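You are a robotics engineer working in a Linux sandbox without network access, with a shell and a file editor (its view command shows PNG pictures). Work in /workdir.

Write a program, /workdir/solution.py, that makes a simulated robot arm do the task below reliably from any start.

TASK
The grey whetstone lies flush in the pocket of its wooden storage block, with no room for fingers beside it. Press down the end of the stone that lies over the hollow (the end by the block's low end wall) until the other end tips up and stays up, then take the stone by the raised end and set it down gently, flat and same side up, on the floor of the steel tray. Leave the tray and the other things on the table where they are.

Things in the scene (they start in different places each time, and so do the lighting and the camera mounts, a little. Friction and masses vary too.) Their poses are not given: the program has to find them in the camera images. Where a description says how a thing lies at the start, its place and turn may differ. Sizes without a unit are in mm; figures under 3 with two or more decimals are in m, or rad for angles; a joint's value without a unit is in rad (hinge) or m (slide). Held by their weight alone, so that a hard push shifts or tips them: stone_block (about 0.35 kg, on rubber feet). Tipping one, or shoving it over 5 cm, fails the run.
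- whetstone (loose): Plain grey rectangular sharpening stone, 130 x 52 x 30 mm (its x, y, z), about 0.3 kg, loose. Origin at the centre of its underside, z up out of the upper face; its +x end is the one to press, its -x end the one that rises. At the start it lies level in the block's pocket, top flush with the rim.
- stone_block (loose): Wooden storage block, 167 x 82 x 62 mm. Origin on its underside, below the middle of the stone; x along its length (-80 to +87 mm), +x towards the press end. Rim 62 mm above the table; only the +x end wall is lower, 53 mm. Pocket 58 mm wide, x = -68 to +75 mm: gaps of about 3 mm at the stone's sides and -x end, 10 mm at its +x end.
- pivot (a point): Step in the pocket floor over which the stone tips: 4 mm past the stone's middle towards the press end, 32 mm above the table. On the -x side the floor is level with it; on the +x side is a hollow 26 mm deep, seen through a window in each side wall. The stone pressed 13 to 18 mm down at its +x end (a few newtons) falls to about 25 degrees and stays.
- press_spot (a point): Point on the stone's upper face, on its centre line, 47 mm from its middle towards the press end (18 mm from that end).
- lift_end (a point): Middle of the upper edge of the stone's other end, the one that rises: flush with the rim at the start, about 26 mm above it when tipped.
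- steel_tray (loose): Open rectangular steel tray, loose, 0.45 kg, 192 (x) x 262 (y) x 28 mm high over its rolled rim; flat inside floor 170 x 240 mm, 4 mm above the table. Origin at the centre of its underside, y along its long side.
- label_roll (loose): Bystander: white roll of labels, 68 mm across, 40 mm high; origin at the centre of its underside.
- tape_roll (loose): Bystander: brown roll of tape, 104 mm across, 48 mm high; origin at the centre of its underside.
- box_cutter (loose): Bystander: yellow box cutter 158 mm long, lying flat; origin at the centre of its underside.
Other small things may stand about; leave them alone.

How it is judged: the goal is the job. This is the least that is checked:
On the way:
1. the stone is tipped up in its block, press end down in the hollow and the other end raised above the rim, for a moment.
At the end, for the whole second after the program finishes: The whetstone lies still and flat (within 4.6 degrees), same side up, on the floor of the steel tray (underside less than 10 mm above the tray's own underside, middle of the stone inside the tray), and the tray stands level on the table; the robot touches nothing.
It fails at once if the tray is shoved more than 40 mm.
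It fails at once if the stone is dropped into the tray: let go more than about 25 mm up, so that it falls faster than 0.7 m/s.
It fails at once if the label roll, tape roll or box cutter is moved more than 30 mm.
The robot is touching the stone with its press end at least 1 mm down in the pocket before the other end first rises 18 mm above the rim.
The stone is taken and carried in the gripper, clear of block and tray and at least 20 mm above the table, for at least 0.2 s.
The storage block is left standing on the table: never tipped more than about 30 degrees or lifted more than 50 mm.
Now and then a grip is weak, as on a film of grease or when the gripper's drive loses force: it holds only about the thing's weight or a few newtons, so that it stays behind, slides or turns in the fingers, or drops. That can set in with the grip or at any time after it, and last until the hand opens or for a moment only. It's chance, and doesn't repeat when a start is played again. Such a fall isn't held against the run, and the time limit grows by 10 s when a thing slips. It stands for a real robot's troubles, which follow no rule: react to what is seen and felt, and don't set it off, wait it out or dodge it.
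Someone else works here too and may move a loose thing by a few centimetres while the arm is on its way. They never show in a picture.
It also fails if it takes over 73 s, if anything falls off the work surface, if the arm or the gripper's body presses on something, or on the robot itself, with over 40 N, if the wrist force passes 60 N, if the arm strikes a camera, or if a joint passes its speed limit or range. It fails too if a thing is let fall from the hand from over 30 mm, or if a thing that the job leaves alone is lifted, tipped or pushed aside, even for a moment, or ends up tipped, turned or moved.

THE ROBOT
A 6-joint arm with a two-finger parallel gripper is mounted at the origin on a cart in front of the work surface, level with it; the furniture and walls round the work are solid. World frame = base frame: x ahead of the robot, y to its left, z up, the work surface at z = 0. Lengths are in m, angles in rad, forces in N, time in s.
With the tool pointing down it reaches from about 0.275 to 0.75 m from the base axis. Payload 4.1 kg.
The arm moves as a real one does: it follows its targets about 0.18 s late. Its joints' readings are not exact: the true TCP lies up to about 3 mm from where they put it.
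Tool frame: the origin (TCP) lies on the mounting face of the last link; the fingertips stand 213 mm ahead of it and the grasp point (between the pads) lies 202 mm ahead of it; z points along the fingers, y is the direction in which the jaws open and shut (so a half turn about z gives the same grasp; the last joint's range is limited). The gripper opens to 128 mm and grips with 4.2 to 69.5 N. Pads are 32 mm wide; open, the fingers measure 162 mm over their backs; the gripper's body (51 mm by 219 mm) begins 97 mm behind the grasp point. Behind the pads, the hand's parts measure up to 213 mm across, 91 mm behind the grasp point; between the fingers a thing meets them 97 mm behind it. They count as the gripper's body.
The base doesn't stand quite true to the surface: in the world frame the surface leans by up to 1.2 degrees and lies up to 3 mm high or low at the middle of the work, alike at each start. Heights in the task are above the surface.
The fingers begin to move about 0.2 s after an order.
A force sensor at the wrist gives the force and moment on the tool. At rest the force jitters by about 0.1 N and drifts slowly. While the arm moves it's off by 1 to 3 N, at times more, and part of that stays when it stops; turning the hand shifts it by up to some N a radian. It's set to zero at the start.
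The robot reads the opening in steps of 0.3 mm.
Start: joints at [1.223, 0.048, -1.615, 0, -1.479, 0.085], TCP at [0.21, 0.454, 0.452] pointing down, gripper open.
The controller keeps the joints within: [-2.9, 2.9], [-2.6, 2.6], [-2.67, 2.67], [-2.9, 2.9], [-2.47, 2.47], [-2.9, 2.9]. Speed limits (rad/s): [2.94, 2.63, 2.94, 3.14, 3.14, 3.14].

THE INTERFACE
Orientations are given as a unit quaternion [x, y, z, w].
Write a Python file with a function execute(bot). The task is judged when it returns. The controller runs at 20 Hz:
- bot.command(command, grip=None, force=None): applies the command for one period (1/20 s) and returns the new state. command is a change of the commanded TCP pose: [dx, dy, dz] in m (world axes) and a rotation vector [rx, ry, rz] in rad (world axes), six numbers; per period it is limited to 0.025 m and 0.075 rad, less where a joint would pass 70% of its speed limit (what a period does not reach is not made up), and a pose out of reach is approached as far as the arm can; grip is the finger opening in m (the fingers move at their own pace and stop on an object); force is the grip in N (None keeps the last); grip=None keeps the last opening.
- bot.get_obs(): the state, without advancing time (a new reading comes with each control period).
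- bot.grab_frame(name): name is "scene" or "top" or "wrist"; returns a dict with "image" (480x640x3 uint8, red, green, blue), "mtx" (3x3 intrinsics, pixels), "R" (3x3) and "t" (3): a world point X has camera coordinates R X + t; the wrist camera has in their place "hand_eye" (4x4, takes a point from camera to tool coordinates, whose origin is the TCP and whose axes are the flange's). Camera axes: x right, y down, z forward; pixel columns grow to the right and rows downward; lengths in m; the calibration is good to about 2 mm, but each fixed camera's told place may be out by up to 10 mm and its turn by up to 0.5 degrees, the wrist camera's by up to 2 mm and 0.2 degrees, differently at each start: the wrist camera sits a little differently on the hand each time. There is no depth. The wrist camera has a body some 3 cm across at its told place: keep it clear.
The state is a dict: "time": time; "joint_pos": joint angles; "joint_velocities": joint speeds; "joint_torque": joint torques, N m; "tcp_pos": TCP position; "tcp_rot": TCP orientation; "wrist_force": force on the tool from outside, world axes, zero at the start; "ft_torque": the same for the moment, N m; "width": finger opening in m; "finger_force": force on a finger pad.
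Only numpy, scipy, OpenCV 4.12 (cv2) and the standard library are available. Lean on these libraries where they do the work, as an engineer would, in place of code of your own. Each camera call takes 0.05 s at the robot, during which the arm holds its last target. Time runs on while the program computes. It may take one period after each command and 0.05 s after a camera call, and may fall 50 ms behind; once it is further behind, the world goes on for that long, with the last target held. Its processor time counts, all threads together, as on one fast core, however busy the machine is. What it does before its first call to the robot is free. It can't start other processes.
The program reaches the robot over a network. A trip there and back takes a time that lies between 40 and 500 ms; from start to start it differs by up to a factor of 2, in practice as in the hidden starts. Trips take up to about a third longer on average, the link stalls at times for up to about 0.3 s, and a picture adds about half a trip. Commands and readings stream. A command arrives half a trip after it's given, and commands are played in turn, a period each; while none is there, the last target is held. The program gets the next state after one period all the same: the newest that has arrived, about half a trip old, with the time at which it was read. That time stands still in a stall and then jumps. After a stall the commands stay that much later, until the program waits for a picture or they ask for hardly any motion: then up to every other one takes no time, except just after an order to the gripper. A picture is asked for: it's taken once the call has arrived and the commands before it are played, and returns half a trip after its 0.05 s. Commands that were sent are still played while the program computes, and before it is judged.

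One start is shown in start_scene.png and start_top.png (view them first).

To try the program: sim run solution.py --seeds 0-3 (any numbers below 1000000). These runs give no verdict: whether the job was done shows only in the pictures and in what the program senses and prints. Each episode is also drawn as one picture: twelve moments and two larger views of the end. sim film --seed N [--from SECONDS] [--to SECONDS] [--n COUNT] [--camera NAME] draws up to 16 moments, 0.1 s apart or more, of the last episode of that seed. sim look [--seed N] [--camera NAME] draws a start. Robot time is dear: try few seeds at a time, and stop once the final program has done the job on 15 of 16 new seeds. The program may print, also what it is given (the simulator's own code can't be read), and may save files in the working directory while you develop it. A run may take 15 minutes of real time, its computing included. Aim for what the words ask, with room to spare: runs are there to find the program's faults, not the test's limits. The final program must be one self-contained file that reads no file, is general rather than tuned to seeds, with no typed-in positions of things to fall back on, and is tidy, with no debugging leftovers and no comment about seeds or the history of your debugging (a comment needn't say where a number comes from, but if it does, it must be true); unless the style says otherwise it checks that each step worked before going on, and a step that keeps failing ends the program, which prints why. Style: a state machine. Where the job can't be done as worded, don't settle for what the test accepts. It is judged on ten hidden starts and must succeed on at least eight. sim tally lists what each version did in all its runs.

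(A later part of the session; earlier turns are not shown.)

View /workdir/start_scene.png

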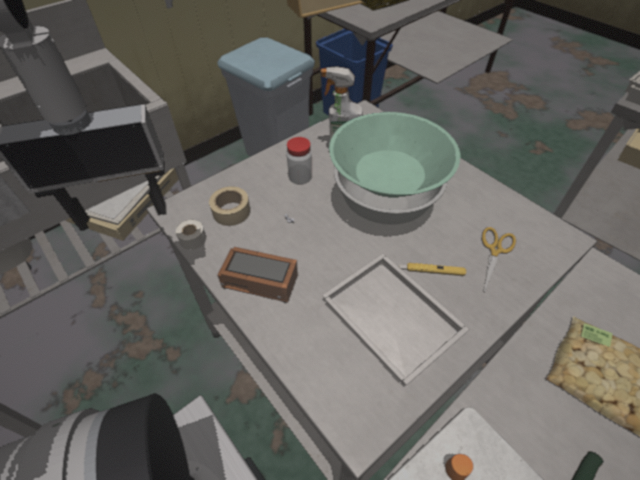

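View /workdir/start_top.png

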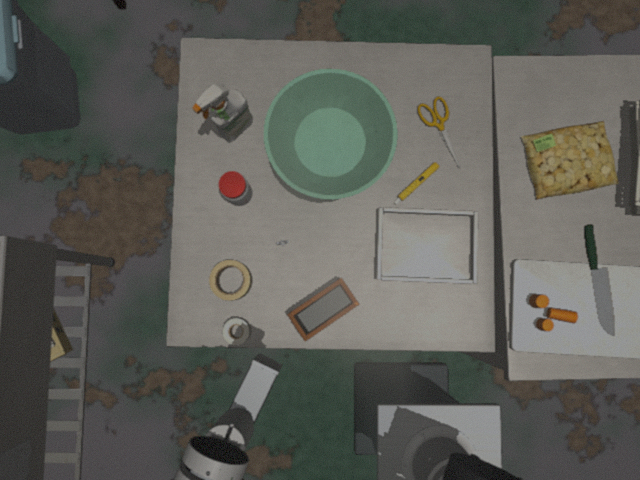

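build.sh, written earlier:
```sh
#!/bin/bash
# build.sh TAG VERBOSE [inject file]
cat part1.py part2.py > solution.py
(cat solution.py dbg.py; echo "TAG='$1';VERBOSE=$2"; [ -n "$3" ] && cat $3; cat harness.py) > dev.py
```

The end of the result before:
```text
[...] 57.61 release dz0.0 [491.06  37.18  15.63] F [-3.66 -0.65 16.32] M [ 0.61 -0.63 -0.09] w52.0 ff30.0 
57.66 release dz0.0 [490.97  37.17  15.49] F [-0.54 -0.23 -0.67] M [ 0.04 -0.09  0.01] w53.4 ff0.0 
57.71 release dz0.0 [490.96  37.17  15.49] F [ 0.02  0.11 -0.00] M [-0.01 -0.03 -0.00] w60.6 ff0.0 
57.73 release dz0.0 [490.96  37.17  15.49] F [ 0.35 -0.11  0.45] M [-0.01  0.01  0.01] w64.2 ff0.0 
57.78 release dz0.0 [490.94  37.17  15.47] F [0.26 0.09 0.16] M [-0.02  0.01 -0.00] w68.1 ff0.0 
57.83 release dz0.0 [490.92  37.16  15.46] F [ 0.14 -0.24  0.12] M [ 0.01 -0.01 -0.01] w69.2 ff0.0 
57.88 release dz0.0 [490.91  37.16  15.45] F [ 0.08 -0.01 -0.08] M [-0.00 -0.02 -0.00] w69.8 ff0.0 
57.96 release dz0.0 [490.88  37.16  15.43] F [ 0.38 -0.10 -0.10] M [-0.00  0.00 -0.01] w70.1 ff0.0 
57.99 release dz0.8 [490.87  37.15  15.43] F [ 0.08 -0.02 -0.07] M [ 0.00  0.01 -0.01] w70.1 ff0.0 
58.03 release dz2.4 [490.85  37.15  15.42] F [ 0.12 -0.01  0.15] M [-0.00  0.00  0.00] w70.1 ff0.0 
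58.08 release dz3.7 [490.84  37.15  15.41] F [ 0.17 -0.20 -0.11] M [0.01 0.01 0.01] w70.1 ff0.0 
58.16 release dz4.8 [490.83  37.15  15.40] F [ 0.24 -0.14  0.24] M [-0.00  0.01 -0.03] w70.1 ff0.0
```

```bash
cd /workdir && cat > inj_mv.py <<'E'
def inject(r,job):
    say=job.say; seen=set()
    def mv(T,d,yaw): return pose(T[:3,3]+d)@pose(yaw=yaw)@pose(-T[:3,3])
    def s(t):
        say(t)
        if t in seen: return
        seen.add(t)
        if t in('inspect','grasp'):
            M=mv(job.block,np.array([.025,-.025,0]) if t=='inspect' else np.array([-.02,.02,0]),.2 if t=='inspect' else -.12); job.block=M@job.block; job.stone=M@job.stone; print('FAKE block')
        if t=='carry':
            M=mv(job.tray,np.array([.03,.035,0]),.17); job.tray=M@job.tray; job.scene_tray=M@job.scene_tray; print('FAKE tray')
    job.say=s
E
./build.sh mv 0 inj_mv.py; sim run dev.py --seeds 13
```

```text
seed 13: ran (49.28 s, 1.05 s of it while the program computed)
  peaks (forces smoothed over 0.04 s; joint_speed as a share of its limit): {'wrist_N': 16.0, 'joint_speed': 0.24}
  printed:
      0.0 s  survey
      0.6 s  inspect
    FAKE block
      4.0 s  inspect
      5.4 s  press
     12.1 s  inspect
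     14.3 s  grasp
    FAKE block
     16.1 s  the stone is not where it was
     16.1 s  inspect
     17.7 s  inspect
     19.1 s  grasp
     24.8 s  lift
     26.2 s  level
     28.8 s  carry
    FAKE tray
     35.7 s  the tray is not where it was thought to be
     35.7 s  carry
     38.5 s  set_down
     43.7 s  release
     45.0 s  inspect
     47.6 s  done: the stone lies flat in the tray
     47.6 s  end
    saved 31367_mv
seed 13 drawn, picture: /workdir/pics/film_23_13.png
1 run
```

```bash
cd /workdir && ./build.sh a 0 && python3 - <<'E'
import ast,re
s=open('solution.py').read(); t=ast.parse(s)
names=[n.name for n in ast.walk(t) if isinstance(n,(ast.FunctionDef,ast.ClassDef))]+re.findall(r'^\s*([A-Z_]{3,})\b.*=',s,re.M)
print([n for n in set(names) if len(re.findall(r'\b'+n+r'\b',s))<2])
print([(i+1,len(l)) for i,l in enumerate(s.split('\n')) if len(l)>112], s.count('\n'))
E
grep -n '#' solution.py | grep -v -- '-----'; sim run solution.py --seeds 100-103
```

```text
['execute']
[(672, 115), (676, 115), (677, 117), (839, 113), (1165, 113)] 1237
15:# The things.
26:TRAY_OUTER = np.array([0.096, 0.131])       # half sizes
30:TALL = 0.195                                # height assumed for bulky bystanders
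32:# The robot.
39:WORK_CENTRE = np.array([0.5, 0.1, 0.0])     # middle of the area searched by the fixed cameras
281:                if picture[blobs == blob, 1].mean() > -0.33:    # the floor is darker
319:TINT_WEIGHT = 14        # of faint changes of tint against changes of brightness
404:        # Only the outline counts as proof, the short ends double: creases may not show in shade.
440:WIDE, NARROW = (14, 10, 6, 4, 3, 3), (6, 4, 3, 3)       # search radii, pixels
441:SEATED = (0.005, 0.003, 0.005, 0.015, 0.02, 0.03)       # leeway of a stone in the pocket
816:    LAST_LOOK = 67.0                # s; a later check of the result would overrun the time limit
818:    CARRY_HEIGHT = RIM + 0.017      # of the stone's lowest point
820:    SMALL_SLIP = 0.1                # rad; less is within the camera's error
825:        self.stone = None           # where it was last seen, or is expected
826:        self.held = None            # its pose in the hand
827:        self.scene_tray = None      # the tray as the scene camera, with its own errors, puts it
828:        self.tint = None            # the stone's colour; known once its press end is
853:    # States.
1022:    # What is where.
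1118:    # The stone in the hand.
seed 100: ran (35.37 s, 0.62 s of it while the program computed)
  peaks (forces smoothed over 0.04 s; joint_speed as a share of its limit): {'wrist_N': 5.01, 'joint_speed': 0.39}
  printed:
      0.0 s  survey
      0.5 s  inspect
      5.1 s  press
     11.4 s  inspect
     13.4 s  grasp
     18.9 s  lift
     20.2 s  level
     22.7 s  carry
     26.8 s  the stone has slipped in the fingers, and tilts 6 degrees
     27.1 s  put_back
     30.2 s  release
     31.4 s  inspect
     34.0 s  done: the stone lies flat in the tray
seed 101: ran (40.06 s, 0.9 s of it while the program computed)
  peaks (forces smoothed over 0.04 s; joint_speed as a share of its limit): {'wrist_N': 13.39, 'joint_speed': 0.39}
  printed:
      0.0 s  survey
      0.8 s  inspect
      4.5 s  press
     12.0 s  inspect
     14.1 s  grasp
     20.0 s  lift
     21.5 s  level
     24.3 s  carry
     29.2 s  set_down
     34.5 s  release
     35.8 s  inspect
     38.6 s  done: the stone lies flat in the tray
seed 102: ran (37.83 s, 0.92 s of it while the program computed)
  peaks (forces smoothed over 0.04 s; joint_speed as a share of its limit): {'wrist_N': 17.75, 'joint_speed': 0.4}
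  printed:
      0.0 s  survey
      0.6 s  inspect
      4.0 s  press
     10.9 s  inspect
     13.0 s  grasp
     18.6 s  lift
     20.0 s  level
     22.8 s  carry
     27.1 s  set_down
     32.5 s  release
     33.7 s  inspect
     36.4 s  done: the stone lies flat in the tray
seed 103: ran (39.0 s, 0.73 s of it while the program computed)
  peaks (forces smoothed over 0.04 s; joint_speed as a share of its limit): {'wrist_N': 19.25, 'joint_speed': 0.4}
  printed:
      0.0 s  survey
      0.5 s  inspect
      5.1 s  press
     11.8 s  inspect
     13.7 s  grasp
     19.4 s  lift
     20.8 s  level
     23.4 s  carry
     28.3 s  set_down
     33.7 s  release
     34.9 s  inspect
     37.6 s  done: the stone lies flat in the tray
seed 100 drawn, picture: /workdir/pics/film_27_100.png
seed 101 drawn, picture: /workdir/pics/film_27_101.png
seed 102 drawn, picture: /workdir/pics/film_27_102.png
seed 103 drawn, picture: /workdir/pics/film_27_103.png
4 run
```

View /workdir/pics/film_27_100.png

```bash
cd /workdir && sim tally | tail -2; sim film --seed 100 --from 22 --to 32 --n 16 --camera wrist
```

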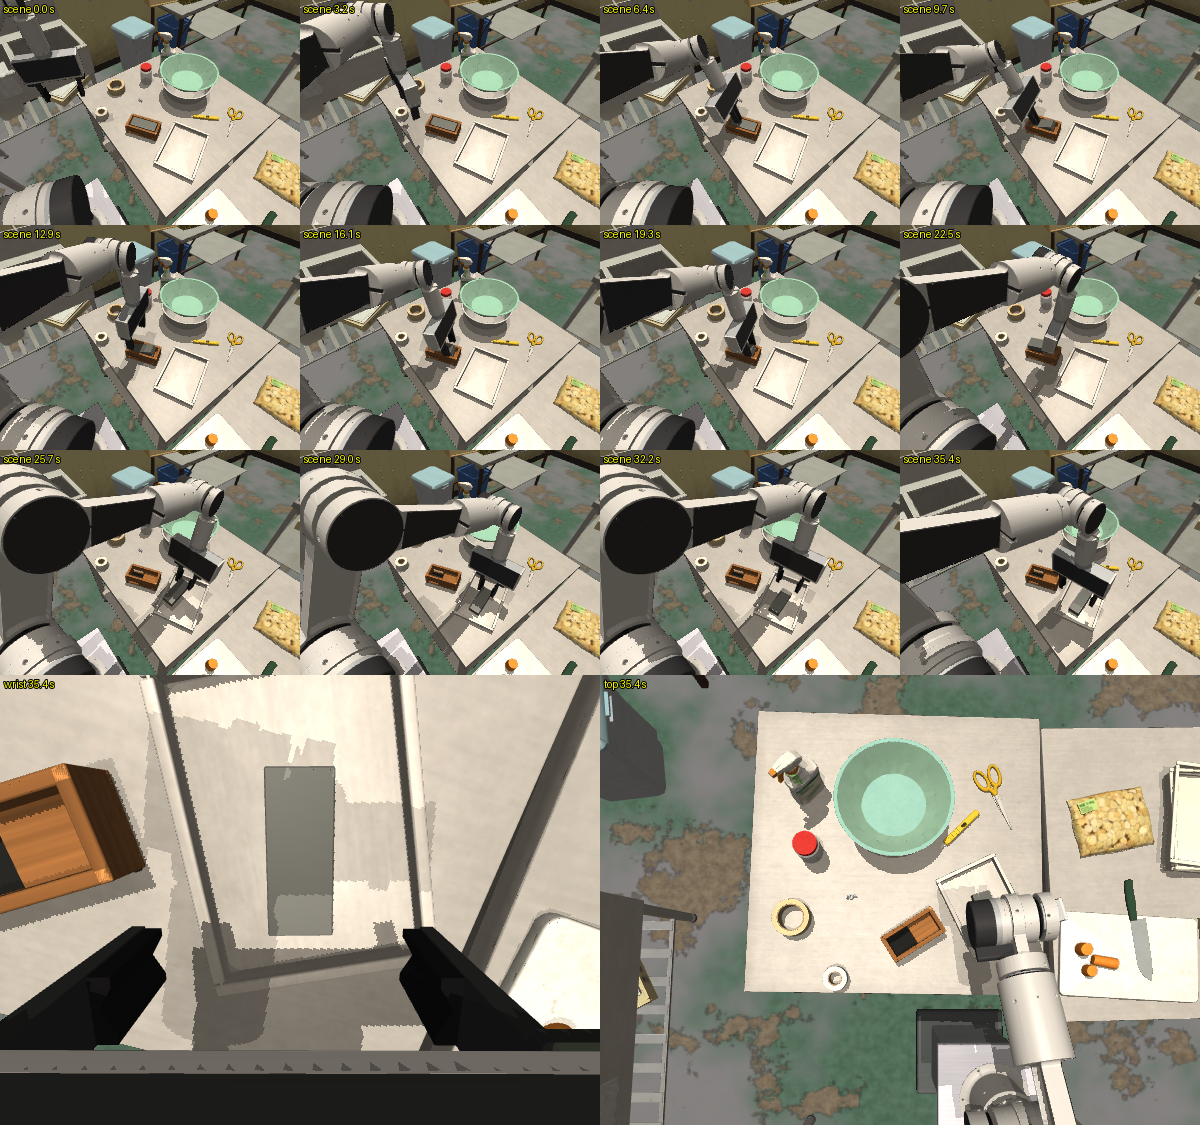

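```text
version 19, dev.py: 1 runs, on seeds 13; peak wrist force 16 N, highest fall 0 mm, largest shift of a thing to be left alone 0 mm
version 20, solution.py as it stands: 4 runs, on seeds 100-103; peak wrist force 19 N, highest fall 0 mm, largest shift of a thing to be left alone 0 mm
picture: /workdir/pics/part_5_100.png
```

View /workdir/pics/part_5_100.png

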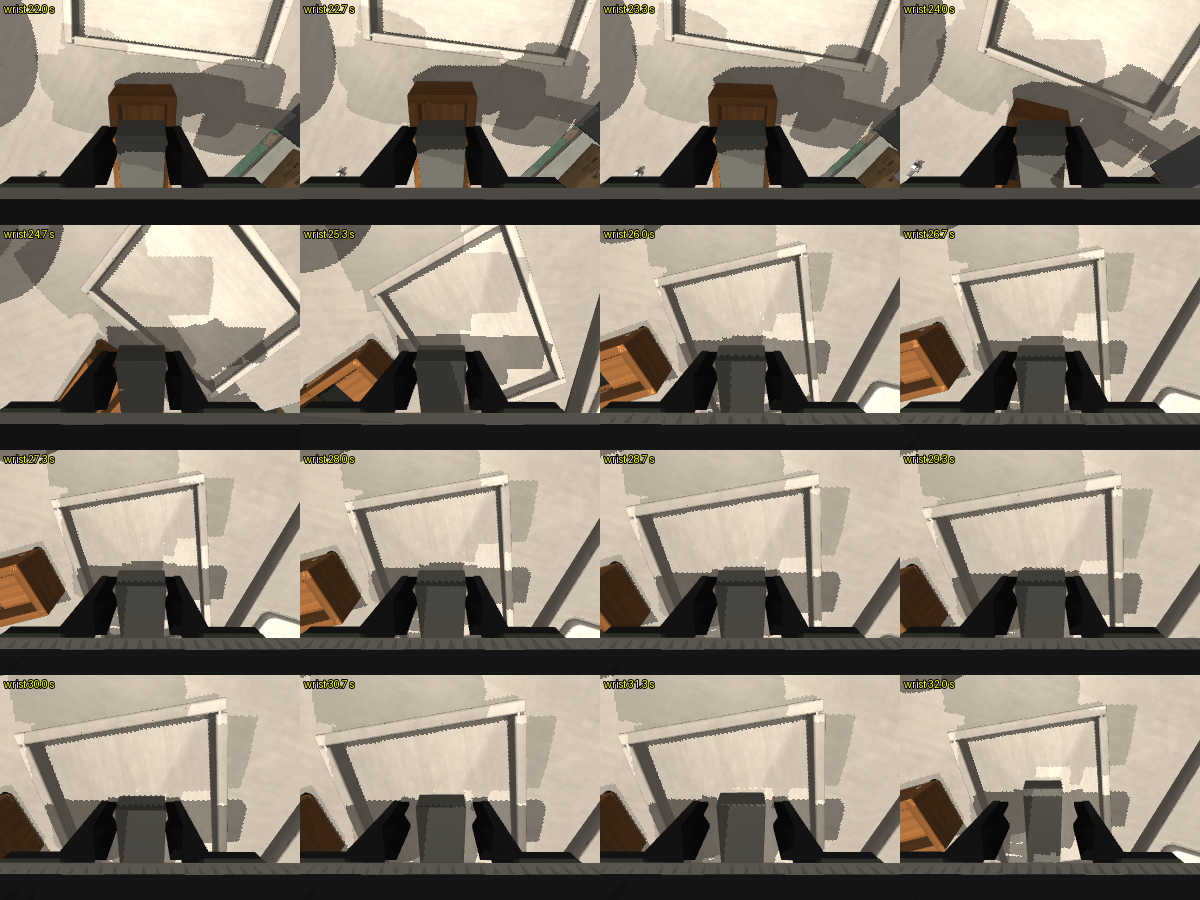

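```bash
cd /workdir && sim run solution.py --seeds 104-107 | grep -v drawn; sim tally | tail -1
```

```text
seed 104: ran (41.27 s, 1.8 s of it while the program computed)
  peaks (forces smoothed over 0.04 s; joint_speed as a share of its limit): {'wrist_N': 5.8, 'joint_speed': 0.27}
  printed:
      0.0 s  survey
      0.7 s  inspect
      4.9 s  press
     11.2 s  inspect
     13.2 s  grasp
     18.3 s  lift
     19.5 s  level
     22.1 s  carry
     29.1 s  the tray is not where it was thought to be
     29.1 s  carry
     31.6 s  set_down
     36.2 s  release
     37.4 s  inspect
     39.9 s  done: the stone lies flat in the tray
seed 105: ran (37.89 s, 0.98 s of it while the program computed)
  peaks (forces smoothed over 0.04 s; joint_speed as a share of its limit): {'wrist_N': 6.49, 'joint_speed': 0.36}
  printed:
      0.0 s  survey
      0.6 s  inspect
      3.7 s  press
     10.7 s  inspect
     13.1 s  grasp
     18.6 s  lift
     20.2 s  level
     22.9 s  carry
     28.5 s  set_down
     32.6 s  release
     33.9 s  inspect
     36.5 s  done: the stone lies flat in the tray
seed 106: ran (42.05 s, 0.78 s of it while the program computed)
  peaks (forces smoothed over 0.04 s; joint_speed as a share of its limit): {'wrist_N': 13.81, 'joint_speed': 0.23}
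  printed:
      0.0 s  survey
      0.6 s  inspect
      4.0 s  press
     11.2 s  inspect
     13.3 s  grasp
     18.9 s  lift
     20.5 s  level
     23.1 s  carry
     27.3 s  the tray is not where it was thought to be
     27.3 s  carry
     28.8 s  the tray is not where it was thought to be
     28.8 s  carry
     31.0 s  set_down
     36.6 s  release
     37.9 s  inspect
     40.6 s  done: the stone lies flat in the tray
seed 107: ran (38.03 s, 0.82 s of it while the program computed)
  peaks (forces smoothed over 0.04 s; joint_speed as a share of its limit): {'wrist_N': 13.33, 'joint_speed': 0.36}
  printed:
      0.0 s  survey
      0.7 s  inspect
      4.1 s  press
     11.3 s  inspect
     13.3 s  grasp
     18.9 s  lift
     20.3 s  level
     22.9 s  carry
     26.9 s  set_down
     32.5 s  release
     33.8 s  inspect
     36.6 s  done: the stone lies flat in the tray
4 run
version 20, solution.py as it stands: 8 runs, on seeds 100-107; peak wrist force 19 N, highest fall 1 mm, largest shift of a thing to be left alone 0 mm
```

```bash
cd /workdir && sim run solution.py --seeds 108-111 | grep -v drawn; sim tally | tail -1
```

```text
seed 108: ran (37.02 s, 0.38 s of it while the program computed)
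  peaks (forces smoothed over 0.04 s; joint_speed as a share of its limit): {'wrist_N': 12.52, 'joint_speed': 0.38}
  printed:
      0.0 s  survey
      0.5 s  inspect
      4.1 s  press
     11.0 s  inspect
     13.1 s  grasp
     18.5 s  lift
     19.9 s  level
     22.4 s  carry
     26.8 s  set_down
     31.6 s  release
     33.0 s  inspect
     35.6 s  done: the stone lies flat in the tray
seed 109: ran (41.83 s, 0.59 s of it while the program computed)
  peaks (forces smoothed over 0.04 s; joint_speed as a share of its limit): {'wrist_N': 9.37, 'joint_speed': 0.25}
  printed:
      0.0 s  survey
      0.7 s  inspect
      4.2 s  press
     11.1 s  inspect
     13.3 s  grasp
     18.8 s  lift
     20.1 s  level
     22.9 s  carry
     29.2 s  the tray is not where it was thought to be
     29.2 s  carry
     31.7 s  set_down
     36.5 s  release
     37.8 s  inspect
     40.5 s  done: the stone lies flat in the tray
seed 110: ran (40.78 s, 0.52 s of it while the program computed)
  peaks (forces smoothed over 0.04 s; joint_speed as a share of its limit): {'wrist_N': 17.77, 'joint_speed': 0.42}
  printed:
      0.0 s  survey
      0.9 s  inspect
      4.2 s  press
     11.4 s  inspect
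     13.7 s  grasp
     19.5 s  lift
     21.0 s  level
     23.7 s  carry
     29.6 s  set_down
     35.1 s  release
     36.6 s  inspect
     39.3 s  done: the stone lies flat in the tray
seed 111: ran (37.51 s, 0.52 s of it while the program computed)
  peaks (forces smoothed over 0.04 s; joint_speed as a share of its limit): {'wrist_N': 6.79, 'joint_speed': 0.38}
  printed:
      0.0 s  survey
      0.5 s  inspect
      3.4 s  press
      9.8 s  inspect
     11.7 s  grasp
     17.0 s  lift
     18.4 s  level
     20.9 s  carry
     27.3 s  set_down
     32.3 s  release
     33.6 s  inspect
     36.1 s  done: the stone lies flat in the tray
4 run
version 20, solution.py as it stands: 12 runs, on seeds 100-111; peak wrist force 19 N, highest fall 1 mm, largest shift of a thing to be left alone 0 mm
```

```bash
cd /workdir && sim run solution.py --seeds 112-115 | grep -v drawn; sim tally | tail -1; python3 - <<'E'
import cv2,glob,numpy as np
I=[]
for s in range(100,116):
    im=cv2.imread(glob.glob(f'pics/film_*_{s}.png')[0])[675:]; im=cv2.resize(im,(640,240),interpolation=cv2.INTER_AREA); cv2.putText(im,str(s),(5,232),0,.7,(0,255,255),2); I.append(im)
I+=[I[0]*0]*2
cv2.imwrite('m.png',np.vstack([np.hstack(I[i:i+3]) for i in range(0,18,3)]))
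E
```

View /workdir/m.png

```text
seed 112: ran (36.54 s, 0.46 s of it while the program computed)
  peaks (forces smoothed over 0.04 s; joint_speed as a share of its limit): {'wrist_N': 4.03, 'joint_speed': 0.26}
  printed:
      0.0 s  survey
      0.5 s  inspect
      4.9 s  press
     11.0 s  inspect
     12.8 s  grasp
     17.8 s  lift
     19.1 s  level
     21.2 s  carry
     26.3 s  set_down
     31.1 s  release
     32.4 s  inspect
     35.2 s  done: the stone lies flat in the tray
seed 113: ran (39.08 s, 0.34 s of it while the program computed)
  peaks (forces smoothed over 0.04 s; joint_speed as a share of its limit): {'wrist_N': 8.53, 'joint_speed': 0.31}
  printed:
      0.0 s  survey
      0.6 s  inspect
      3.9 s  press
     10.9 s  inspect
     13.0 s  grasp
     18.7 s  lift
     20.2 s  level
     22.9 s  carry
     28.4 s  set_down
     33.5 s  release
     34.8 s  inspect
     37.7 s  done: the stone lies flat in the tray
seed 114: ran (38.83 s, 0.6 s of it while the program computed)
  peaks (forces smoothed over 0.04 s; joint_speed as a share of its limit): {'wrist_N': 14.92, 'joint_speed': 0.25}
  printed:
      0.0 s  survey
      0.7 s  inspect
      3.8 s  press
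     10.5 s  inspect
     12.6 s  grasp
     17.9 s  lift
     19.4 s  level
     22.0 s  carry
     26.6 s  the tray is not where it was thought to be
     26.6 s  carry
     28.3 s  set_down
     33.4 s  release
     34.7 s  inspect
     37.4 s  done: the stone lies flat in the tray
seed 115: ran (69.43 s, 1.7 s of it while the program computed)
  peaks (forces smoothed over 0.04 s; joint_speed as a share of its limit): {'wrist_N': 14.6, 'joint_speed': 0.33}
  printed:
      0.0 s  survey
      0.9 s  no tray in sight
      0.9 s  survey
      2.1 s  no tray in sight
      2.1 s  survey
      3.3 s  inspect
      5.6 s  press
     12.3 s  inspect
     14.5 s  grasp
     20.4 s  lift
     22.0 s  the stone has slipped in the fingers, and tilts 22 degrees
     22.0 s  level
     24.9 s  the stone has slipped in the fingers, and tilts 8 degrees
     24.9 s  carry
     32.1 s  set_down
     37.3 s  release
     38.6 s  inspect
     41.7 s  grasp
     48.0 s  lift
     49.5 s  level
     51.3 s  carry
     53.6 s  the tray is not where it was thought to be
     53.6 s  carry
     55.9 s  the tray is not where it was thought to be
     55.9 s  carry
     58.0 s  the tray is not where it was thought to be
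     58.0 s  carry
     60.2 s  the tray is not where it was thought to be
     60.2 s  carry
     61.9 s  the tray is not where it was thought to be
     61.9 s  carry
     64.0 s  the tray is not where it was thought to be
     64.0 s  carry
     65.9 s  the tray is not where it was thought to be
     65.9 s  carry
     68.0 s  the tray is not where it was thought to be
    Stopped: the step 'carry' keeps failing.
4 run
version 20, solution.py as it stands: 16 runs, on seeds 100-115; peak wrist force 19 N, highest fall 1 mm, largest shift of a thing to be left alone 0 mm
```

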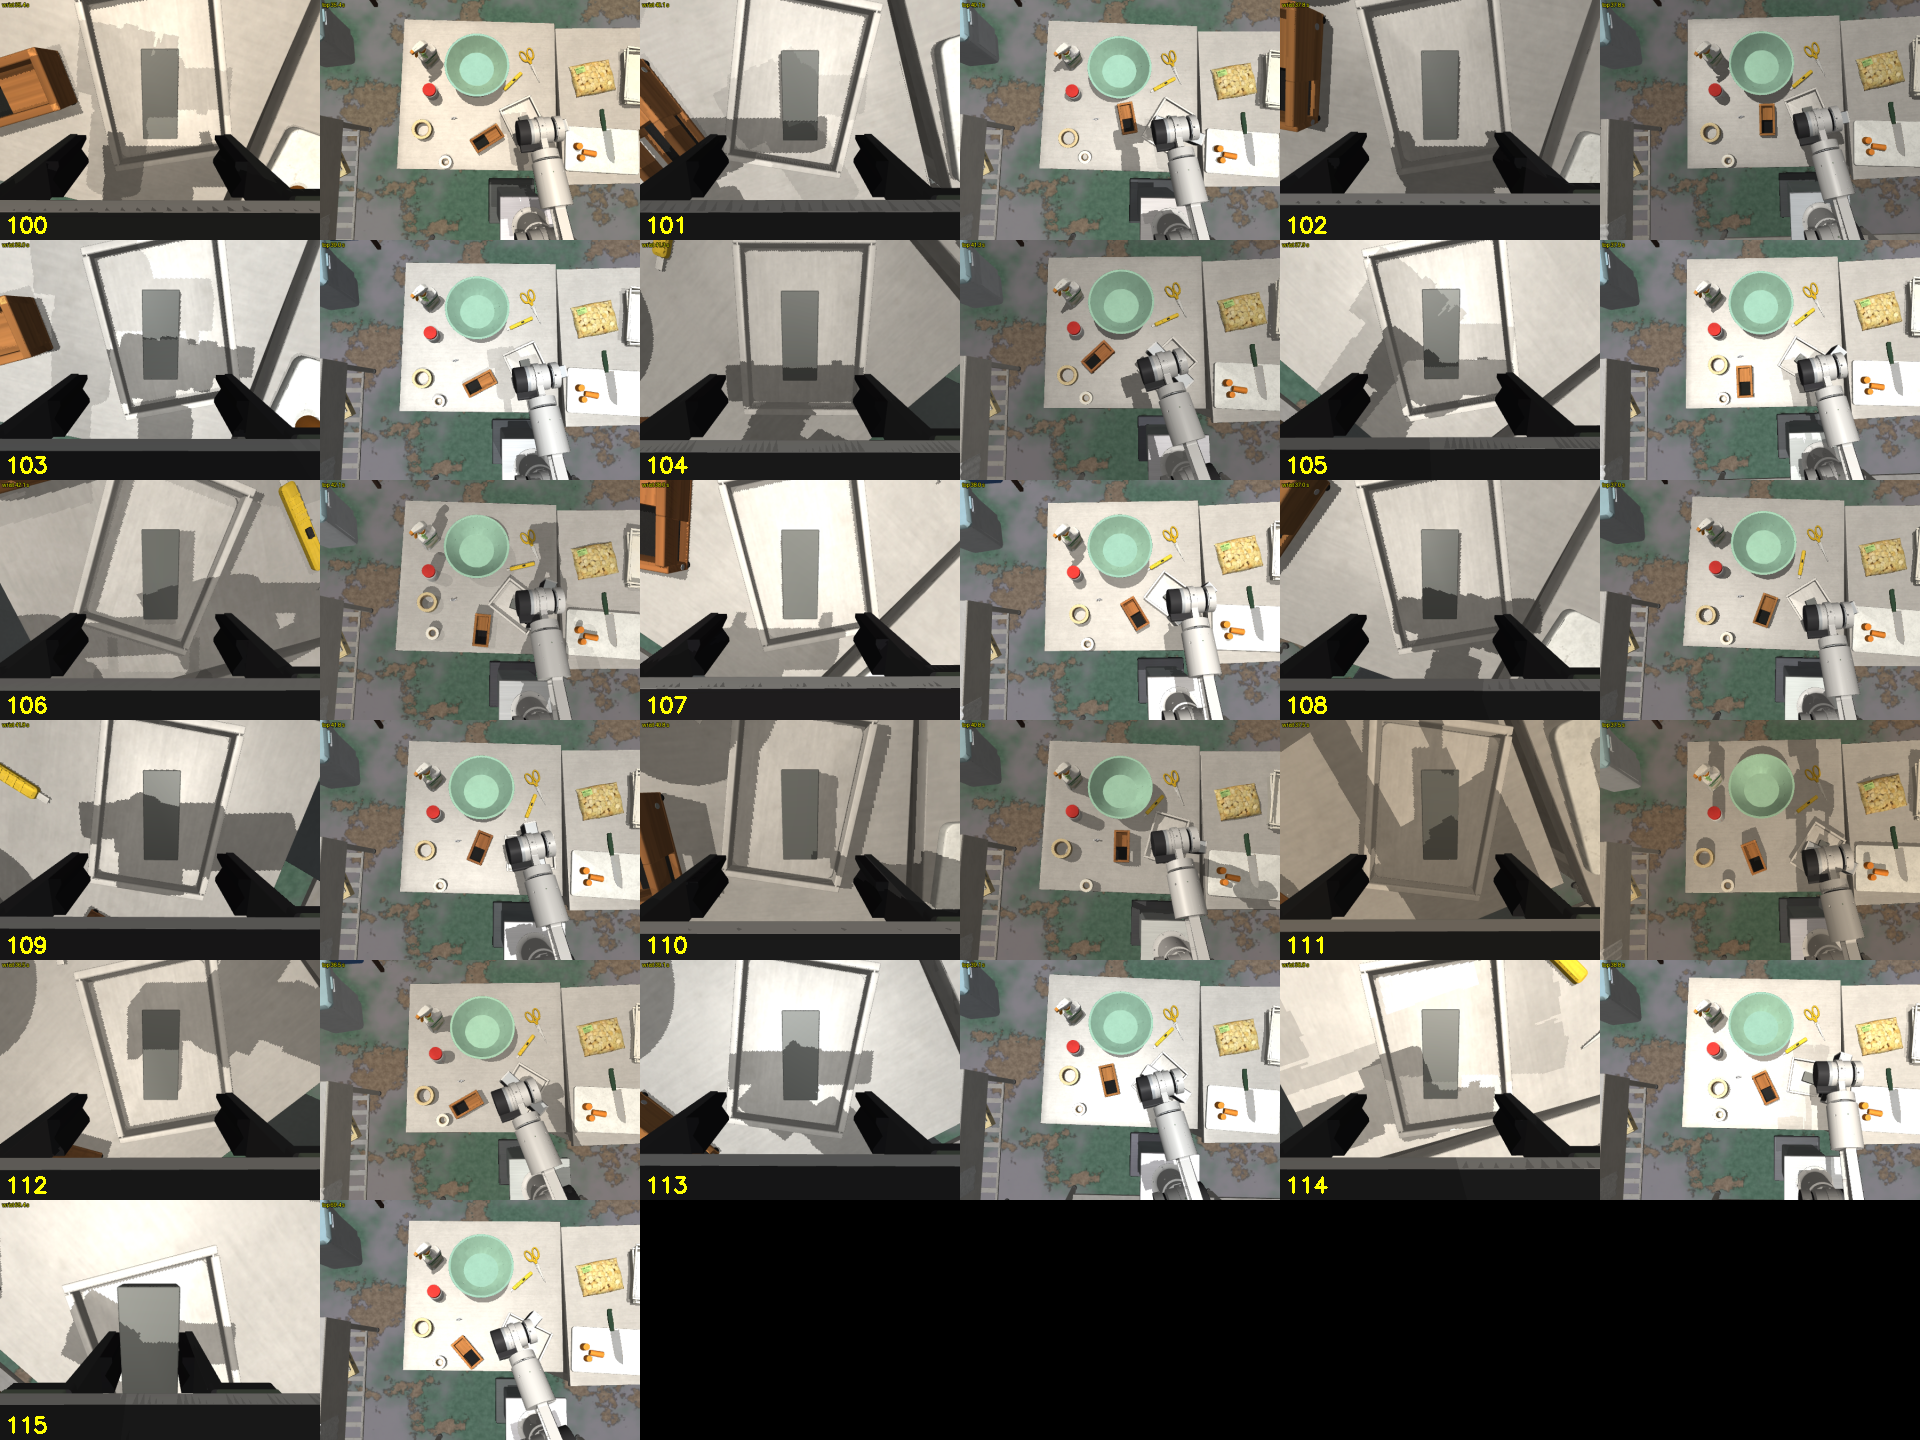

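```bash
cd /workdir && cp $(ls pics/film_*_115.png) m2.png; sim film --seed 115 --from 19 --to 56 --n 16 --camera wrist; cat part1.py part2.py | cmp - solution.py && echo same; sim tally | tail -5
```

View /workdir/m2.png

```text
picture: /workdir/pics/part_6_115.png
same
version 16, dev.py: 1 runs, on seeds 12; peak wrist force 9 N, highest fall 13 mm, largest shift of a thing to be left alone 23 mm
version 17, dev.py: 1 runs, on seeds 8; peak wrist force 22 N, highest fall 4 mm, largest shift of a thing to be left alone 0 mm
version 18, dev.py: 1 runs, on seeds 12; peak wrist force 4 N, highest fall 3 mm, largest shift of a thing to be left alone 0 mm
version 19, dev.py: 1 runs, on seeds 13; peak wrist force 16 N, highest fall 0 mm, largest shift of a thing to be left alone 0 mm
version 20, solution.py as it stands: 16 runs, on seeds 100-115; peak wrist force 19 N, highest fall 1 mm, largest shift of a thing to be left alone 0 mm
```

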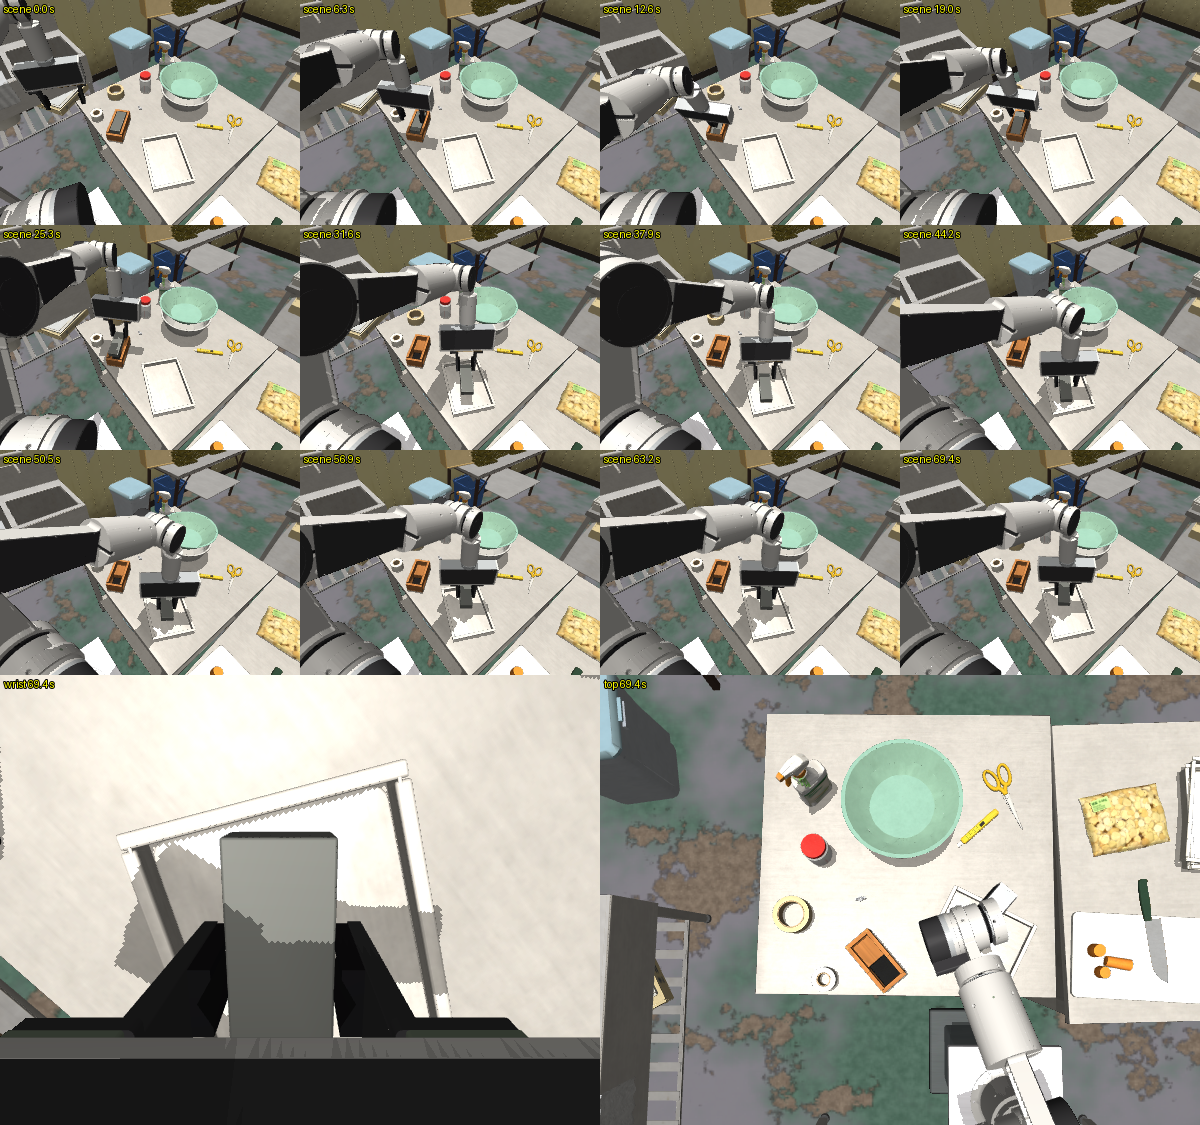

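View /workdir/pics/part_6_115.png

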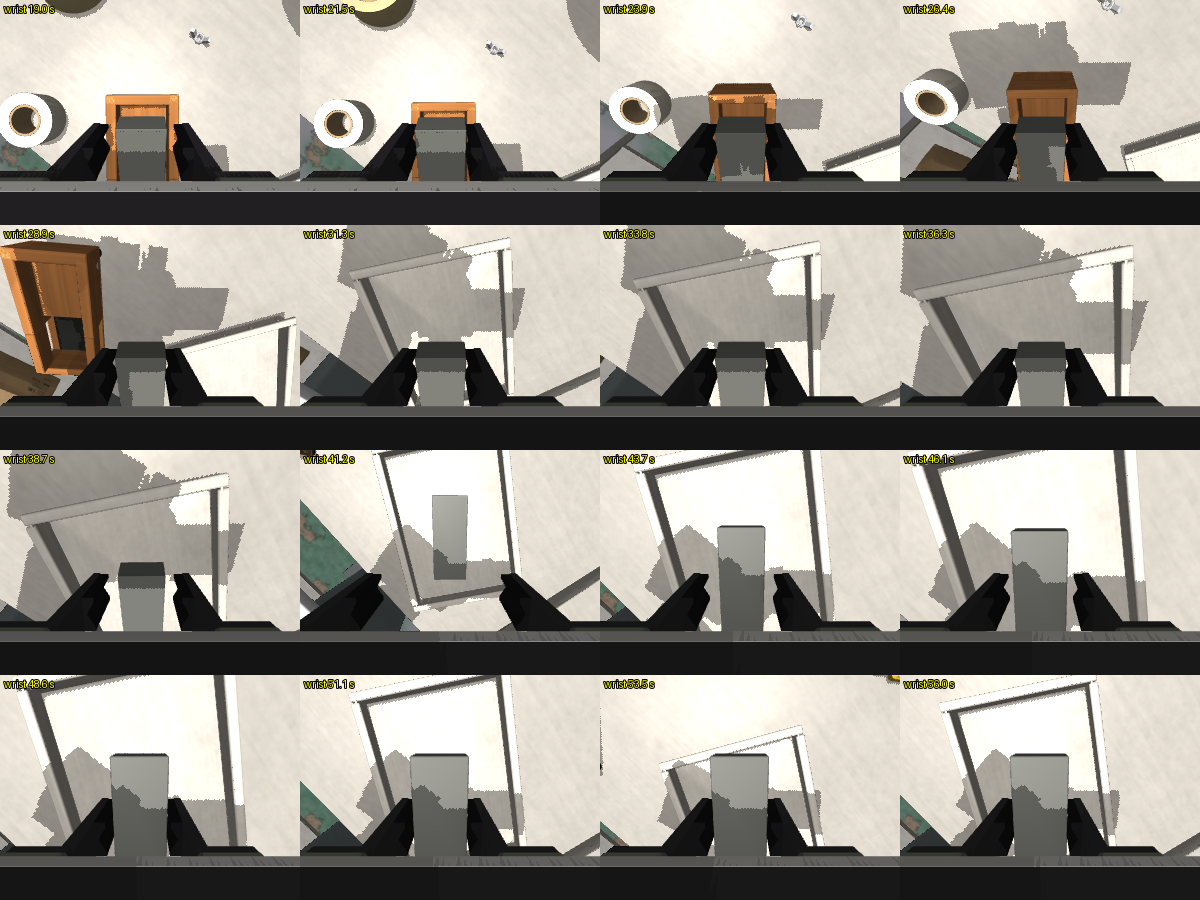

